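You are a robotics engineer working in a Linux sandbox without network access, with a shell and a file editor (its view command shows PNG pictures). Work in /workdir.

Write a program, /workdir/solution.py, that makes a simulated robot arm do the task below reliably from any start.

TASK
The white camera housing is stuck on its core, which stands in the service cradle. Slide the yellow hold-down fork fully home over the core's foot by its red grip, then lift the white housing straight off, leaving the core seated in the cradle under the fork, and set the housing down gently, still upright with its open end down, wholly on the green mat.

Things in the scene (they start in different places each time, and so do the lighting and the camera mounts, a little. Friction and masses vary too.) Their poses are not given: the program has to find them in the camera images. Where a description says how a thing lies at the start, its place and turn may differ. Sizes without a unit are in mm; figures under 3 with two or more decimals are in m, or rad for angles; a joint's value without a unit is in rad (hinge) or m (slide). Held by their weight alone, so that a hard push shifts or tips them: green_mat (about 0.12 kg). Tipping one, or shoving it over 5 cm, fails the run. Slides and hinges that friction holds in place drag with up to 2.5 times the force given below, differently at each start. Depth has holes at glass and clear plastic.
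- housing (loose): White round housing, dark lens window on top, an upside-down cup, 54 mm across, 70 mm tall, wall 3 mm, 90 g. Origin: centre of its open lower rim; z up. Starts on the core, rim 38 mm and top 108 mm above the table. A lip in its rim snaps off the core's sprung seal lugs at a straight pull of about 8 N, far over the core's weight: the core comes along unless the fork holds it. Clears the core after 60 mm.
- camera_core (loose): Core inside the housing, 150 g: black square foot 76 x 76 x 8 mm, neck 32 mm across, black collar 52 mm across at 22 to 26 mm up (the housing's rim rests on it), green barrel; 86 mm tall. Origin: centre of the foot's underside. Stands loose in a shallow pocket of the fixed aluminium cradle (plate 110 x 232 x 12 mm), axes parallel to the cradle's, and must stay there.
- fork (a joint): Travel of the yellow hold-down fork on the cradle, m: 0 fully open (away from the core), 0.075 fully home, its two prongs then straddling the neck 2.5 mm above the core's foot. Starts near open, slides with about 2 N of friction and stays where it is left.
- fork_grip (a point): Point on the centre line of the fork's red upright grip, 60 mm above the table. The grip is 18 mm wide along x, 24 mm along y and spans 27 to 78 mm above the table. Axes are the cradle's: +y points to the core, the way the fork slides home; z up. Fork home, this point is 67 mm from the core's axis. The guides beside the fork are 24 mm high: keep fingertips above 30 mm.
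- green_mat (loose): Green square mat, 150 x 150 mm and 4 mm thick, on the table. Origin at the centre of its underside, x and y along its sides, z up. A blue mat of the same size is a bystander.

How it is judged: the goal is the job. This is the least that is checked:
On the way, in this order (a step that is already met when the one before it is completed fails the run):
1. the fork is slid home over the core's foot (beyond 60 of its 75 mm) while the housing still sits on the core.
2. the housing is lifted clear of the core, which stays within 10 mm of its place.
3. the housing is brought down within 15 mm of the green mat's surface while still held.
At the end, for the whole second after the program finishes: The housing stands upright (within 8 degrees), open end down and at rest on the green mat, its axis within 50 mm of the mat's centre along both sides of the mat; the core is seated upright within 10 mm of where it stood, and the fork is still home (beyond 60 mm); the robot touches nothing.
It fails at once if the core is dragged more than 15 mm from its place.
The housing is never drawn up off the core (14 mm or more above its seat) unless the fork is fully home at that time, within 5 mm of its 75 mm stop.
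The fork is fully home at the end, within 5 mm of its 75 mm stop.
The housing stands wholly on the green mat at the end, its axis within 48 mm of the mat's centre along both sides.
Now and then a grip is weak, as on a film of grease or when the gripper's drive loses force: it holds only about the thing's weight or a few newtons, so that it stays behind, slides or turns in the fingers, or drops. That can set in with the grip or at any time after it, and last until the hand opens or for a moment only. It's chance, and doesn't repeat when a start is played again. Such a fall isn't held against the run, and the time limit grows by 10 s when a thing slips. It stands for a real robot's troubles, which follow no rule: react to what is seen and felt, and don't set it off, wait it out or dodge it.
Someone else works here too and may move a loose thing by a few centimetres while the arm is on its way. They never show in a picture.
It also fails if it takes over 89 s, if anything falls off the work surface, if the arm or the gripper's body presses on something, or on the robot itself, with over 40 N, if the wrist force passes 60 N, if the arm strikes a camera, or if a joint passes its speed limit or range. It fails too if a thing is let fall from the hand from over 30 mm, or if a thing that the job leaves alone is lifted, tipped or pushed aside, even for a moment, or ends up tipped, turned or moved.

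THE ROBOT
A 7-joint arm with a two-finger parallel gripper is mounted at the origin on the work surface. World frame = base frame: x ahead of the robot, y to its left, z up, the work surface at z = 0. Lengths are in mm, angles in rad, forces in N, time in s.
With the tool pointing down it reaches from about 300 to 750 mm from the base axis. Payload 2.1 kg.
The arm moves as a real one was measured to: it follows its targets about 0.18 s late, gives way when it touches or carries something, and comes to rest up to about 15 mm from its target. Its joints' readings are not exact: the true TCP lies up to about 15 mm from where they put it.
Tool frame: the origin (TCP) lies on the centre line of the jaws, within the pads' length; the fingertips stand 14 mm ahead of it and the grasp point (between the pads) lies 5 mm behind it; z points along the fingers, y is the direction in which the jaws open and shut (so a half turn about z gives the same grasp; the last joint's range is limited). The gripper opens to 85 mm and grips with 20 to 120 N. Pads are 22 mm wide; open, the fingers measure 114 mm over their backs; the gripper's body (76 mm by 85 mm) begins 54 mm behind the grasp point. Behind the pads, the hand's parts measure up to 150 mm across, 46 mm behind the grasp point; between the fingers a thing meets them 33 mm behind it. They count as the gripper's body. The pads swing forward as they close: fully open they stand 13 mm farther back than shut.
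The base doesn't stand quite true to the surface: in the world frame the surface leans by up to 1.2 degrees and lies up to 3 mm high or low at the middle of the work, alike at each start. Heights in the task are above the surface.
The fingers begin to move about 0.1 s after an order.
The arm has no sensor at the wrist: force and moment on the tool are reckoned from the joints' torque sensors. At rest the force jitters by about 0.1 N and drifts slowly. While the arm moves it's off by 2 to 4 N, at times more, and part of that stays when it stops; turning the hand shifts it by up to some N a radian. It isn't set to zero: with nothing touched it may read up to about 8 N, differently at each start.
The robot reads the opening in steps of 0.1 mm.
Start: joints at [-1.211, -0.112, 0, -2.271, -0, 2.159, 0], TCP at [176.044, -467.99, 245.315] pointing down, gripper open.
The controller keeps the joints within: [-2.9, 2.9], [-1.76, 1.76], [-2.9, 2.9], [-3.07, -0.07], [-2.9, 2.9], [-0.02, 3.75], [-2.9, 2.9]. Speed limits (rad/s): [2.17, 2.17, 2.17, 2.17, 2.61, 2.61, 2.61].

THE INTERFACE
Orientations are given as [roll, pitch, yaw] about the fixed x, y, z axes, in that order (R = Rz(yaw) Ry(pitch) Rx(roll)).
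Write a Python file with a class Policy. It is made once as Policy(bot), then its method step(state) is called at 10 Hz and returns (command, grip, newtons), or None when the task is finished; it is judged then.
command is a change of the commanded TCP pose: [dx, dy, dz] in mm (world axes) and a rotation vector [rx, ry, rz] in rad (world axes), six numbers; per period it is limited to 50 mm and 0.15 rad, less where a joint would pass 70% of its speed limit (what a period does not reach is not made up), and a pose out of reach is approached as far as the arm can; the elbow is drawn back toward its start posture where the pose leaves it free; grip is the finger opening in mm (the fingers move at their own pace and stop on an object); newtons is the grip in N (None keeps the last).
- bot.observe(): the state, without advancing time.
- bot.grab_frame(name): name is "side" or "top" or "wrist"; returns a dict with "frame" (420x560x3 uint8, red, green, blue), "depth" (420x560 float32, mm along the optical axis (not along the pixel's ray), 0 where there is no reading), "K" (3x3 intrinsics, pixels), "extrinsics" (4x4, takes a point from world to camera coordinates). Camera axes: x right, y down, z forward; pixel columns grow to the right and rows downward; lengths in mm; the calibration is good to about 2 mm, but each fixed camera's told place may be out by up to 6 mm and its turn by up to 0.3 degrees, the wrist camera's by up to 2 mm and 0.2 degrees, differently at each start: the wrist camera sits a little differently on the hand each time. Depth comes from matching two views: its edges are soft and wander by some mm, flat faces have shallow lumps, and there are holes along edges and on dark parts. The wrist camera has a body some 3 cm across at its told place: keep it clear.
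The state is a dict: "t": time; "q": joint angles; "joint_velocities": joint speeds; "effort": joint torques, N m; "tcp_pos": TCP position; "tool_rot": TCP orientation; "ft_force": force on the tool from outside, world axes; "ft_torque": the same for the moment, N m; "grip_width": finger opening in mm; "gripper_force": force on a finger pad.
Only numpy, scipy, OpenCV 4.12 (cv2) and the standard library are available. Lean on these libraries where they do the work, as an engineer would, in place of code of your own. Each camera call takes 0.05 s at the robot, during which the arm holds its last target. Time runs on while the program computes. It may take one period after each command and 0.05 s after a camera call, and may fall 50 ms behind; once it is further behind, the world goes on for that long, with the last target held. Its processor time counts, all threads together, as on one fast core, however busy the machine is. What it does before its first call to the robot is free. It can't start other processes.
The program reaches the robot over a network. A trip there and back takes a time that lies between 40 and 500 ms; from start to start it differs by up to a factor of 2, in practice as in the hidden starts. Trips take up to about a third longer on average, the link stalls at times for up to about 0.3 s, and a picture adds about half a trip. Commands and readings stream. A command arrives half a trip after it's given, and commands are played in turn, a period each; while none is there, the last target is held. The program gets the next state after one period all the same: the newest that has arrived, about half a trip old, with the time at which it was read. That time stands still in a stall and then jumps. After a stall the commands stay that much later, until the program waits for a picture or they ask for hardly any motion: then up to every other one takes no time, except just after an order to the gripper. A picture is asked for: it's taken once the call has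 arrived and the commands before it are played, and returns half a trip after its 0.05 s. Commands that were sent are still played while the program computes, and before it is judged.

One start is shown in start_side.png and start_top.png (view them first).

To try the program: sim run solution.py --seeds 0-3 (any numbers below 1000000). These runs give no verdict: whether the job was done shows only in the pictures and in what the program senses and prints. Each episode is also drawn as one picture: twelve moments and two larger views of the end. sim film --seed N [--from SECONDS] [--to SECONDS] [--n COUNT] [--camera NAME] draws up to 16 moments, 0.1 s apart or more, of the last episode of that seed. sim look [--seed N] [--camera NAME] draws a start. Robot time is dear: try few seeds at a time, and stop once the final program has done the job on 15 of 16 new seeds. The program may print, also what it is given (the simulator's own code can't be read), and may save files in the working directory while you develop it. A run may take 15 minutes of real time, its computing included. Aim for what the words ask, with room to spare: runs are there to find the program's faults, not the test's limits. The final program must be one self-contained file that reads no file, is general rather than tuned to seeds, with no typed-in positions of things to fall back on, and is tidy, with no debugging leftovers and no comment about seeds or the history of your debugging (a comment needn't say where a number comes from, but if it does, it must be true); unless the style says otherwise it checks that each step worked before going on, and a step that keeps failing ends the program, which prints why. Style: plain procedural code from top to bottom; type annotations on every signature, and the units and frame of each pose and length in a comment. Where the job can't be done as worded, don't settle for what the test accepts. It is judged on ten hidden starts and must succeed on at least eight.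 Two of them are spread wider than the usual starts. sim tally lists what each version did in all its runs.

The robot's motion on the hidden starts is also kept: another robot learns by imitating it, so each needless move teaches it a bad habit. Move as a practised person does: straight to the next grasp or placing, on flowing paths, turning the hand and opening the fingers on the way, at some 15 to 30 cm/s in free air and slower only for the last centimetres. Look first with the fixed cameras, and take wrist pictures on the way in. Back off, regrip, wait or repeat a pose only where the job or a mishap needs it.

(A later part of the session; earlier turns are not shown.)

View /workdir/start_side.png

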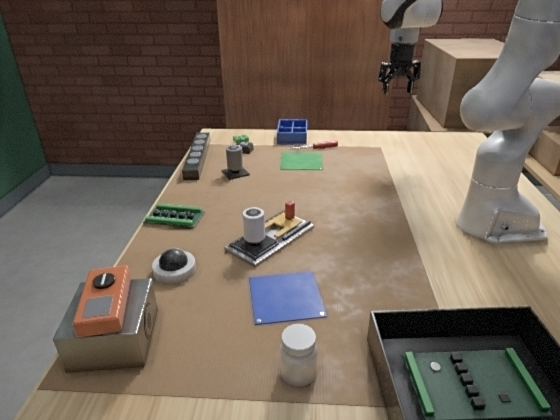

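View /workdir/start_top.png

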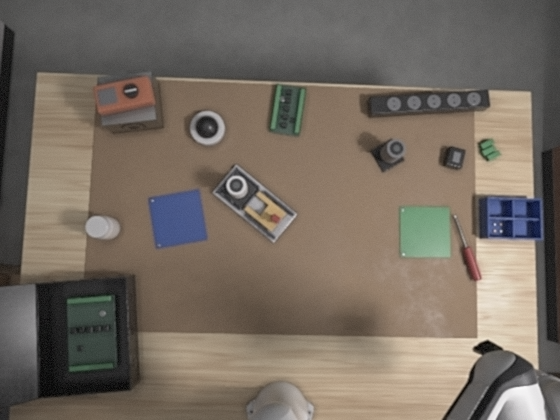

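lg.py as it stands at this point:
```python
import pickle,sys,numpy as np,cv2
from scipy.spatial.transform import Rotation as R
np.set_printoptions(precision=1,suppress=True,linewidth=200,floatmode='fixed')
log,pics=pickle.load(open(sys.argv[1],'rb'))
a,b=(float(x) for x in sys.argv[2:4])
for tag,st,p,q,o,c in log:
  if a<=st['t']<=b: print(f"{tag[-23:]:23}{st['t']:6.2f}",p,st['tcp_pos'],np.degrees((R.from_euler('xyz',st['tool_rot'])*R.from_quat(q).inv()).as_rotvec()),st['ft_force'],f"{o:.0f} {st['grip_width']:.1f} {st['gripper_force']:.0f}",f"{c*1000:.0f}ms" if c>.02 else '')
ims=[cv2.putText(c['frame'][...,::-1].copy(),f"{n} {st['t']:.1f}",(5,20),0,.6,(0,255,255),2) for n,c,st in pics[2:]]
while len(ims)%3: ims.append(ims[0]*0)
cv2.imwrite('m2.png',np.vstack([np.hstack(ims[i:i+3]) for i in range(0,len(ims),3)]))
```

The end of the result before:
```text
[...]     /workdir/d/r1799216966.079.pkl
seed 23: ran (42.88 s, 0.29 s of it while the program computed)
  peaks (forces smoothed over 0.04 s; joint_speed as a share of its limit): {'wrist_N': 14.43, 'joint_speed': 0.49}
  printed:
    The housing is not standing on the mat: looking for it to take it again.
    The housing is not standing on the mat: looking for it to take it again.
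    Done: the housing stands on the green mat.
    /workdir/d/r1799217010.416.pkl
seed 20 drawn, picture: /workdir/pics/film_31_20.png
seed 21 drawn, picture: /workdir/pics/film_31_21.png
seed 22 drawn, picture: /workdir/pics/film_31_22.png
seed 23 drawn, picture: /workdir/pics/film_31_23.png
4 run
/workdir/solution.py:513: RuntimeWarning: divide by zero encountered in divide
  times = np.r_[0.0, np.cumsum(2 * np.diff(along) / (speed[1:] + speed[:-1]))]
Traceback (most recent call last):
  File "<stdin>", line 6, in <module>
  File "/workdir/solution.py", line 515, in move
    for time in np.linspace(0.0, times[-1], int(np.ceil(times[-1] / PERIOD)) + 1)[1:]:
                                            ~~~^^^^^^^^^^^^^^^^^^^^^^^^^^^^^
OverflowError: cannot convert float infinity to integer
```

View /workdir/pics/film_31_20.png

View /workdir/pics/film_31_23.png

```bash
cd /workdir; python3 ev.py d/r179921702* d/r179921700* d/r179921696* d/r179921701*; python3 lg.py d/r1799217010.416.pkl 12 44 | awk 'NR%4==0'
```

View /workdir/m2.png

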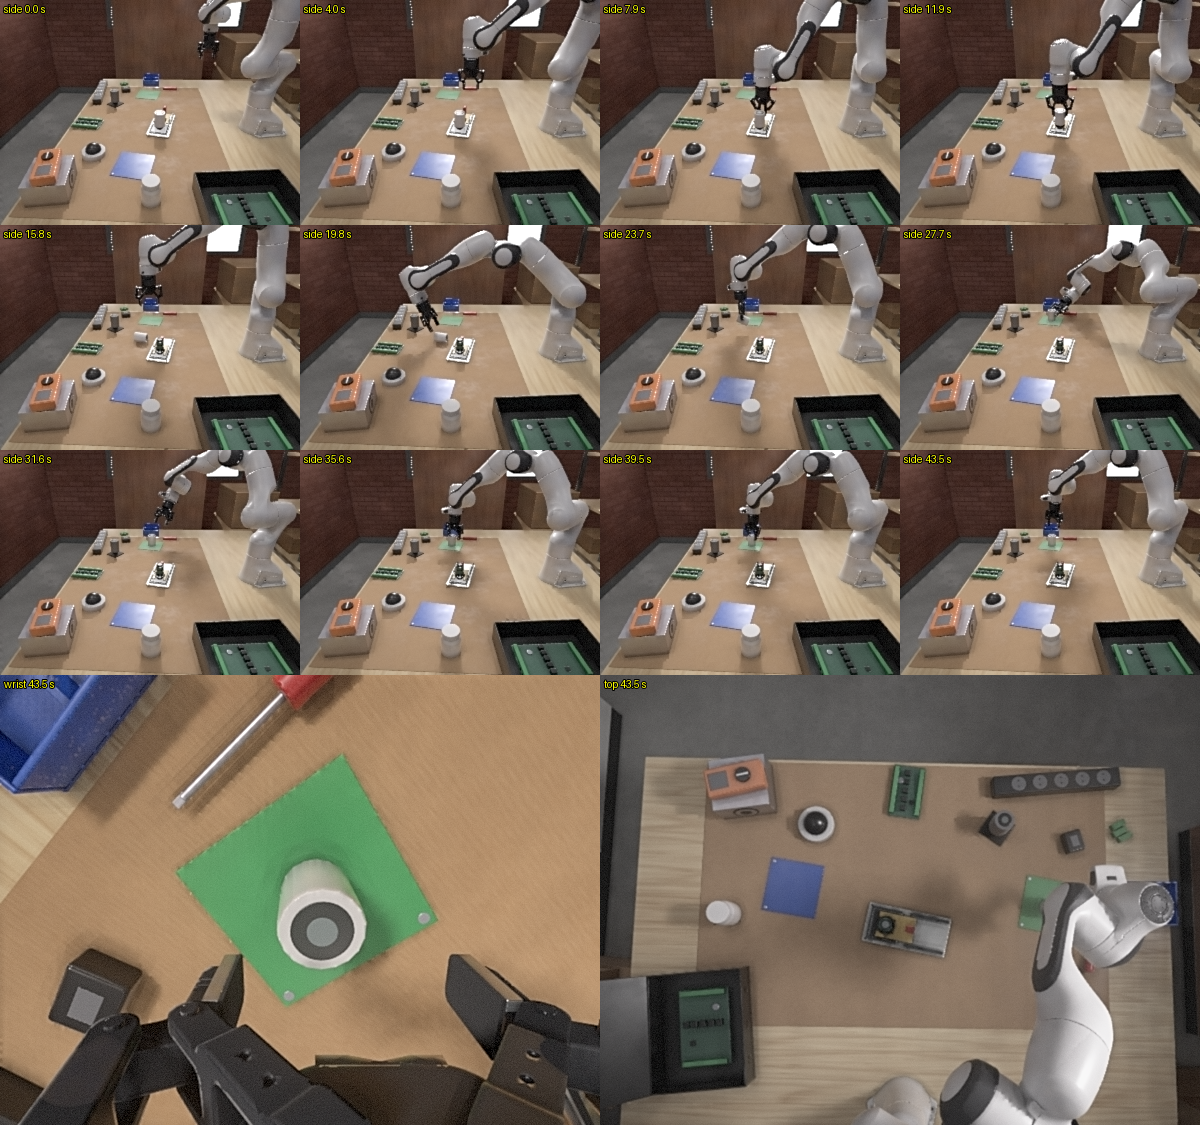

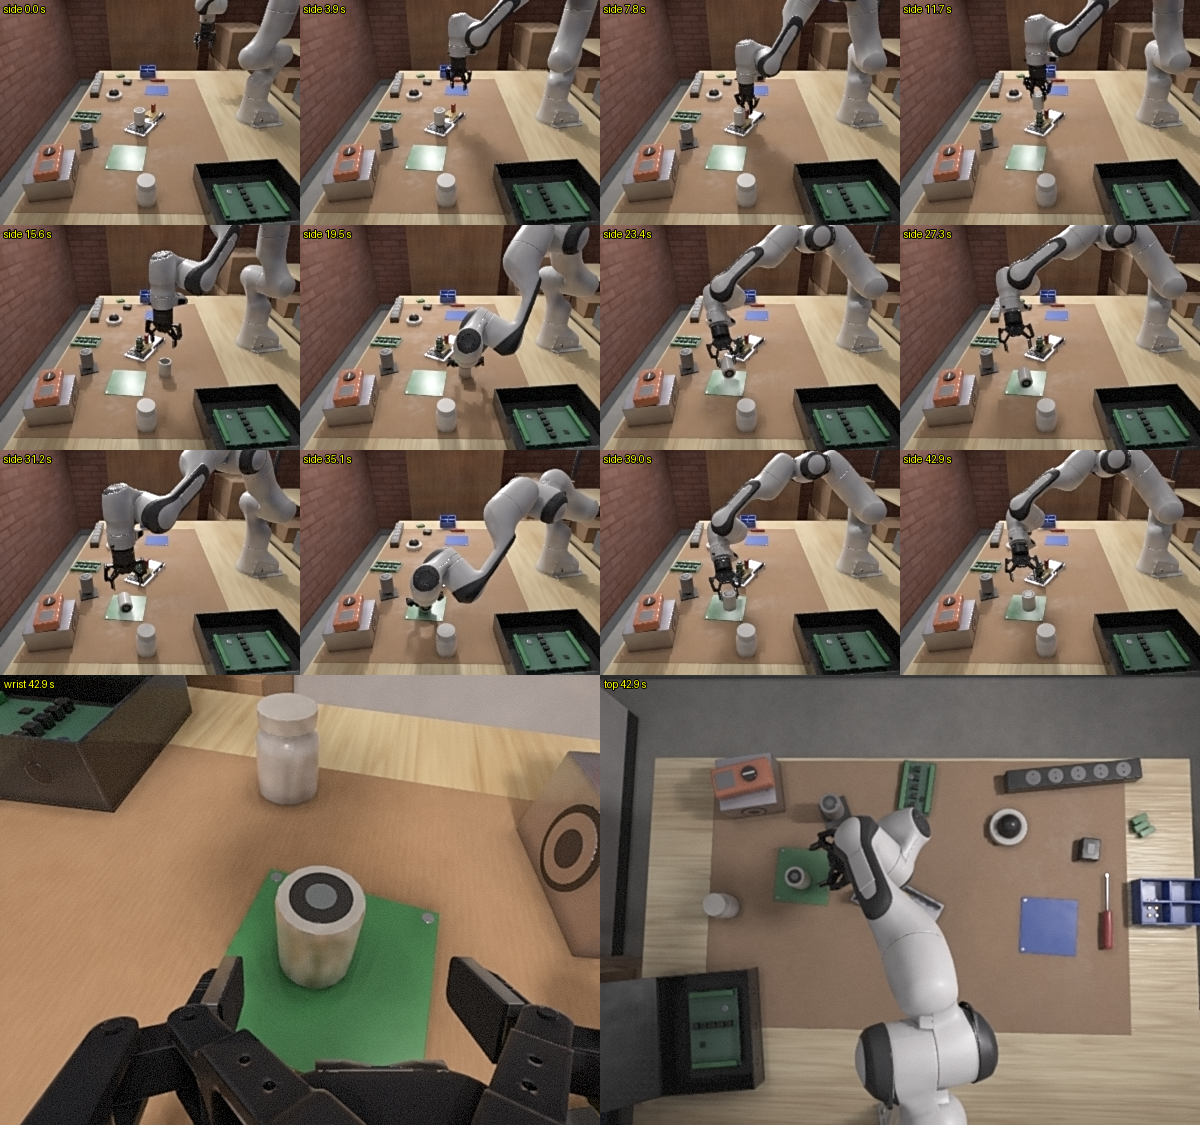

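```text
021.901.pkl gap 66.6 endgap(top cam) 68.1 core 5.0 off [-5.6  0.4 34.2] vz 72 fz 6.6 q7max 2.31 grasp err [ 0.6 -1.9 -1.8] [2.6 2.2 3.0] [ 5.2 -4.3  0.6] [11.6 -6.5 -4.4]
008.455.pkl gap 66.3 endgap(top cam) 68.0 core 3.0 off [ 3.4 -3.0 34.0] vz 14 fz 5.0 q7max 2.51 grasp err [-0.8 -4.2 -1.8] [ 6.7 -0.5 -2.6] [ 0.0 -0.9 -3.0]
966.079.pkl gap 66.2 endgap(top cam) 68.8 core 2.9 off [-9.8  5.8 27.3] vz 99 fz 4.0 q7max 1.57 grasp err [-0.1  0.2 -2.0] [-7.0  1.9  3.5] [11.1 -1.3 -2.0]
010.416.pkl gap 66.2 endgap(top cam) -1.0 core -1.0 off [-9.7  4.0 32.9] vz 115 fz 3.1 q7max 2.61 grasp err [-0.3 -2.2 -2.7] [ 5.9  1.4 -1.7] [ 1.4 -3.6 -1.5] [-1.3 -4.5  3.0]
search_/move            12.30 [611.4 283.3 148.7] [587.3 207.5 200.3] [ 0.3 -0.7  1.3] [-4.8 -0.1 -0.2] 85 61.2 0 
search_/move            12.73 [611.4 283.3 180.0] [596.8 273.9 159.7] [ 0.4 -0.1  0.8] [-3.7 -0.3 -1.0] 85 47.8 0 
search_/come_to/hold    13.13 [611.4 283.3 180.0] [608.7 283.4 163.7] [ 0.5 -0.2  0.6] [-2.9 -0.6  0.2] 85 85.0 0 
search_/move            14.04 [600.6 281.1 180.0] [610.9 281.6 176.4] [-0.0 -0.4  0.5] [-3.9 -2.3 -1.4] 85 85.0 0 
search_/move            14.47 [517.7 264.4 180.0] [610.6 282.2 176.3] [-0.1 -0.4  0.5] [-3.2 -0.7 -0.5] 85 85.0 0 
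search_/move            14.88 [467.2 254.1 165.7] [564.2 276.5 175.2] [-0.7  0.7  1.2] [-2.4 -0.4 -0.5] 85 85.0 0 
search_/come_to/hold    15.28 [467.1 254.1 162.9] [482.5 259.3 173.9] [-1.0  0.7  1.3] [-4.2 -0.4  0.7] 85 85.0 0 
approac/move            16.08 [466.6 262.5 160.3] [472.0 252.9 160.6] [ 1.2 -0.0 -0.4] [-4.0 -0.5 -1.4] 85 85.0 0 
approac/move            16.52 [465.0 285.7 153.2] [470.4 255.9 160.6] [ 15.6  -3.2 -10.3] [-3.2 -1.7 -1.0] 85 85.0 0 
approac/move            16.92 [463.5 308.9 146.1] [455.2 271.4 158.2] [ 25.0  -4.8 -16.1] [-3.4 -0.8  0.4] 85 85.0 0 
approac/move            17.32 [462.5 320.9 135.5] [451.6 295.5 150.3] [14.1 -2.3 -8.9] [-3.2  0.4 -0.6] 85 85.0 0 
approac/move            17.73 [463.4 291.8  96.1] [450.6 318.7 135.6] [ 2.7 -0.5 -2.0] [-4.3  1.1  0.4] 85 85.0 0 
approac/move            18.12 [464.1 272.0  73.5] [459.0 308.3 113.4] [ 0.9 -0.1 -1.9] [-2.0  2.0 -0.3] 85 85.0 0 
grasp/come_to/hold      18.52 [464.5 262.6  62.7] [463.0 282.0  80.5] [ 0.7  0.1 -2.2] [-3.6  1.6  0.5] 85 85.0 0 
grasp/come_to/hold      18.93 [464.5 262.6  62.7] [463.0 267.8  65.7] [ 0.7  0.0 -2.2] [-3.2  0.8 -0.1] 85 85.0 0 
grasp/hold              19.32 [465.8 259.0  61.2] [463.9 265.7  64.4] [ 0.5 -0.3 -1.8] [-2.9  0.3  0.5] 0 85.0 0 
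grasp/hold              19.74 [465.8 259.0  61.2] [466.3 261.8  63.7] [ 0.2 -0.5 -1.6] [-1.9  1.1  0.0] 0 56.1 0 
carry/move              20.14 [466.5 260.6  81.5] [467.2 261.9  64.3] [ 0.1 -0.7 -1.2] [-4.1  1.6 -0.1] 0 52.7 52 
carry/move              20.52 [476.5 263.3 101.6] [468.7 261.0  66.2] [-0.5 -1.0 -0.9] [-3.7  0.6 -0.3] 0 52.7 52 
carry/move              20.94 [500.9 268.1 104.5] [473.6 262.6  87.2] [-9.5 -2.9 -1.8] [-4.0  0.9 -0.9] 0 52.7 52 
carry/move              21.32 [528.1 273.5 104.5] [486.9 266.1  99.2] [-25.6  -5.2  -4.0] [-3.5  0.2  0.1] 0 52.7 52 
carry/move              21.72 [555.2 278.9 104.1] [523.9 273.3  99.4] [-34.9  -6.2  -5.9] [-3.3  1.5 -2.4] 0 52.7 52 
carry/move              22.12 [582.2 284.3 101.5] [549.8 276.7  98.4] [-33.4  -4.3  -5.7] [-4.8  1.8 -1.5] 0 52.7 52 
carry/move              22.53 [609.1 289.6  97.3] [566.9 273.8 100.8] [-23.1  -2.6  -4.2] [-3.8  0.2 -2.2] 0 52.7 52 
set_dow/move            23.34 [625.2 292.4  84.9] [613.2 284.3  89.0] [-4.3  0.2 -0.7] [-2.5  2.4 -1.7] 0 52.7 52 
set_dow/move            23.78 [631.9 292.7  53.0] [617.2 288.1  87.2] [-5.2 -0.3 -0.5] [-3.9  2.9 -1.1] 0 52.7 52 
set_dow/move            24.16 [632.4 292.7  42.0] [621.3 286.2  51.9] [-3.3  0.7 -0.3] [-3.4  3.5 -1.3] 0 52.7 52 
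let_go_/release         24.57 [628.8 291.0  41.7] [625.2 289.3  42.6] [-2.2  0.9 -0.4] [-3.2  1.6  0.1] 0 52.7 52 
let_go_/hold            24.97 [625.2 289.3  42.6] [625.9 290.0  42.7] [-1.7  1.0 -0.5] [-3.9  2.0  0.7] 85 52.7 52 
let_go_/move            25.37 [633.7 261.5  66.2] [627.1 289.3  44.5] [-1.2  0.9 -0.6] [-3.0  1.5 -0.2] 85 85.0 0 
let_go_/move            25.77 [642.2 233.6  89.9] [632.2 277.9  49.9] [-0.8  0.8 -1.3] [-4.2  2.9 -1.0] 85 85.0 0 
search_/move            26.63 [642.2 233.6 113.8] [643.0 234.2  88.5] [ 8.9  3.0 -1.2] [-3.9  2.6 -0.6] 85 85.0 0 
search_/move            27.04 [642.2 233.6 142.0] [646.3 234.1 101.7] [26.2  7.6  0.3] [-3.4  1.6 -1.5] 85 85.0 0 
search_/move            27.43 [642.2 233.6 170.1] [649.6 240.9 131.7] [25.5  7.8  1.2] [-2.3  1.3 -0.2] 85 85.0 0 
search_/come_to/hold    27.82 [642.2 233.6 180.0] [646.3 243.9 159.8] [8.6 2.8 1.4] [-3.3  1.9 -1.0] 85 85.0 0 
search_/move            28.24 [641.6 236.2 180.0] [645.8 241.9 178.3] [1.7 0.1 0.9] [-2.8  2.1  0.1] 85 85.0 0 177ms
search_/move            29.04 [627.5 295.8 180.0] [646.8 238.4 178.1] [1.3 0.0 1.6] [-3.4  1.4 -0.5] 85 85.0 0 
search_/move            29.47 [611.8 362.9 169.4] [631.8 275.4 178.1] [1.3 0.1 2.2] [-2.3 -0.1 -1.6] 85 85.0 0 
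search_/come_to/hold    29.85 [611.6 363.7 160.0] [603.4 356.1 179.0] [1.3 0.2 1.6] [-3.8  2.4  0.2] 85 85.0 0 
approac/move            30.27 [611.1 365.7 159.1] [602.3 361.2 158.6] [1.3 1.4 0.7] [-3.3  1.9 -1.0] 85 85.0 0 161ms
approac/move            31.12 [607.1 380.7 152.2] [604.2 361.4 160.3] [17.3  5.4  0.5] [-3.0  1.9  0.1] 85 85.0 0 
approac/move            31.51 [604.0 392.5 144.5] [598.2 370.5 154.8] [26.9  8.4  0.7] [-1.6  0.6 -0.5] 85 85.0 0 
approac/move            31.93 [604.5 390.8 126.4] [591.2 384.4 145.6] [9.2 4.7 0.5] [-3.7  1.0 -0.2] 85 85.0 0 
approac/move            32.33 [614.2 354.3  82.9] [595.8 392.6 128.5] [1.3 2.1 0.3] [-2.3  2.2  0.5] 85 85.0 0 
approac/move            32.73 [619.2 335.4  60.3] [612.1 369.8  94.3] [0.6 1.1 0.2] [-2.7  1.3 -1.0] 85 85.0 0 
grasp/come_to/hold      33.10 [621.6 326.4  49.6] [620.3 345.2  62.1] [0.4 1.1 0.0] [-2.8  0.6  0.1] 85 85.0 0 
grasp/come_to/hold      33.52 [621.6 326.4  49.6] [622.6 332.1  47.8] [0.3 1.0 0.1] [-4.4 -0.3  0.1] 85 85.0 0 
grasp/hold              33.92 [620.3 321.8  52.6] [623.0 330.3  47.2] [0.3 1.0 0.1] [-2.6  1.7 -0.5] 0 85.0 0 
grasp/hold              34.30 [620.3 321.8  52.6] [623.3 326.3  49.4] [0.4 1.0 0.0] [-2.6  2.3 -0.8] 0 57.4 0 
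carry/move              34.67 [622.8 324.9  72.5] [623.0 325.3  50.0] [0.5 1.0 0.0] [-3.8  2.1  0.3] 0 53.0 52 
carry/move              35.08 [622.9 323.4 111.5] [624.4 326.5  54.3] [0.7 0.7 0.0] [-3.9  1.0 -2.6] 0 53.0 52 
carry/move              35.52 [622.2 320.3 113.8] [627.4 330.1  90.6] [-3.8 -1.8 -0.9] [-2.5  0.8 -1.7] 0 53.0 52 
carry/move              35.91 [621.4 317.1 114.5] [626.7 327.3 110.4] [-19.8  -6.1  -1.4] [-3.1  1.5 -2.6] 0 53.0 52 
carry/move              36.33 [620.5 313.3 114.5] [633.6 321.6 109.3] [-31.6  -9.1  -1.6] [-3.3  1.5 -0.6] 0 53.0 52 
carry/move              36.68 [619.6 309.3 114.6] [633.9 315.0 108.8] [-35.5  -8.8  -1.7] [-2.2  0.4 -1.2] 0 53.0 52 
carry/move              37.10 [618.7 305.4 114.6] [627.2 307.5 106.9] [-26.4  -5.0  -1.2] [-3.9  1.6 -1.5] 0 53.0 52 
set_dow/move            37.50 [617.9 302.9 111.7] [621.8 300.1 110.1] [-12.1  -1.7  -1.0] [-2.9  1.4 -1.8] 0 53.0 52 86ms
set_dow/move            38.37 [616.7 307.3  71.8] [616.0 299.2 108.9] [-6.2  0.8 -0.4] [-3.1  2.3 -1.5] 0 53.0 52 
set_dow/move            38.76 [616.6 307.7  58.7] [608.8 301.2  77.1] [-3.2  1.3  0.3] [-2.9  2.0 -2.2] 0 53.0 52 
let_go_/release         39.17 [611.8 305.4  57.3] [607.0 303.0  58.5] [-2.3  1.3  0.4] [-2.2  1.9  0.2] 0 53.0 52 
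let_go_/hold            39.54 [607.0 303.0  58.5] [607.6 303.5  58.4] [-2.0  1.3  0.3] [-4.9  2.3  0.8] 85 53.0 53 
let_go_/move            39.73 [614.0 274.1  81.3] [608.1 302.4  58.5] [-1.8  1.1  0.3] [-4.1  3.2  0.4] 85 70.6 0 
let_go_/move            40.38 [621.1 245.3 104.2] [609.2 300.0  59.6] [-1.5  1.0  0.1] [-2.4  3.1 -0.6] 85 85.0 0
```

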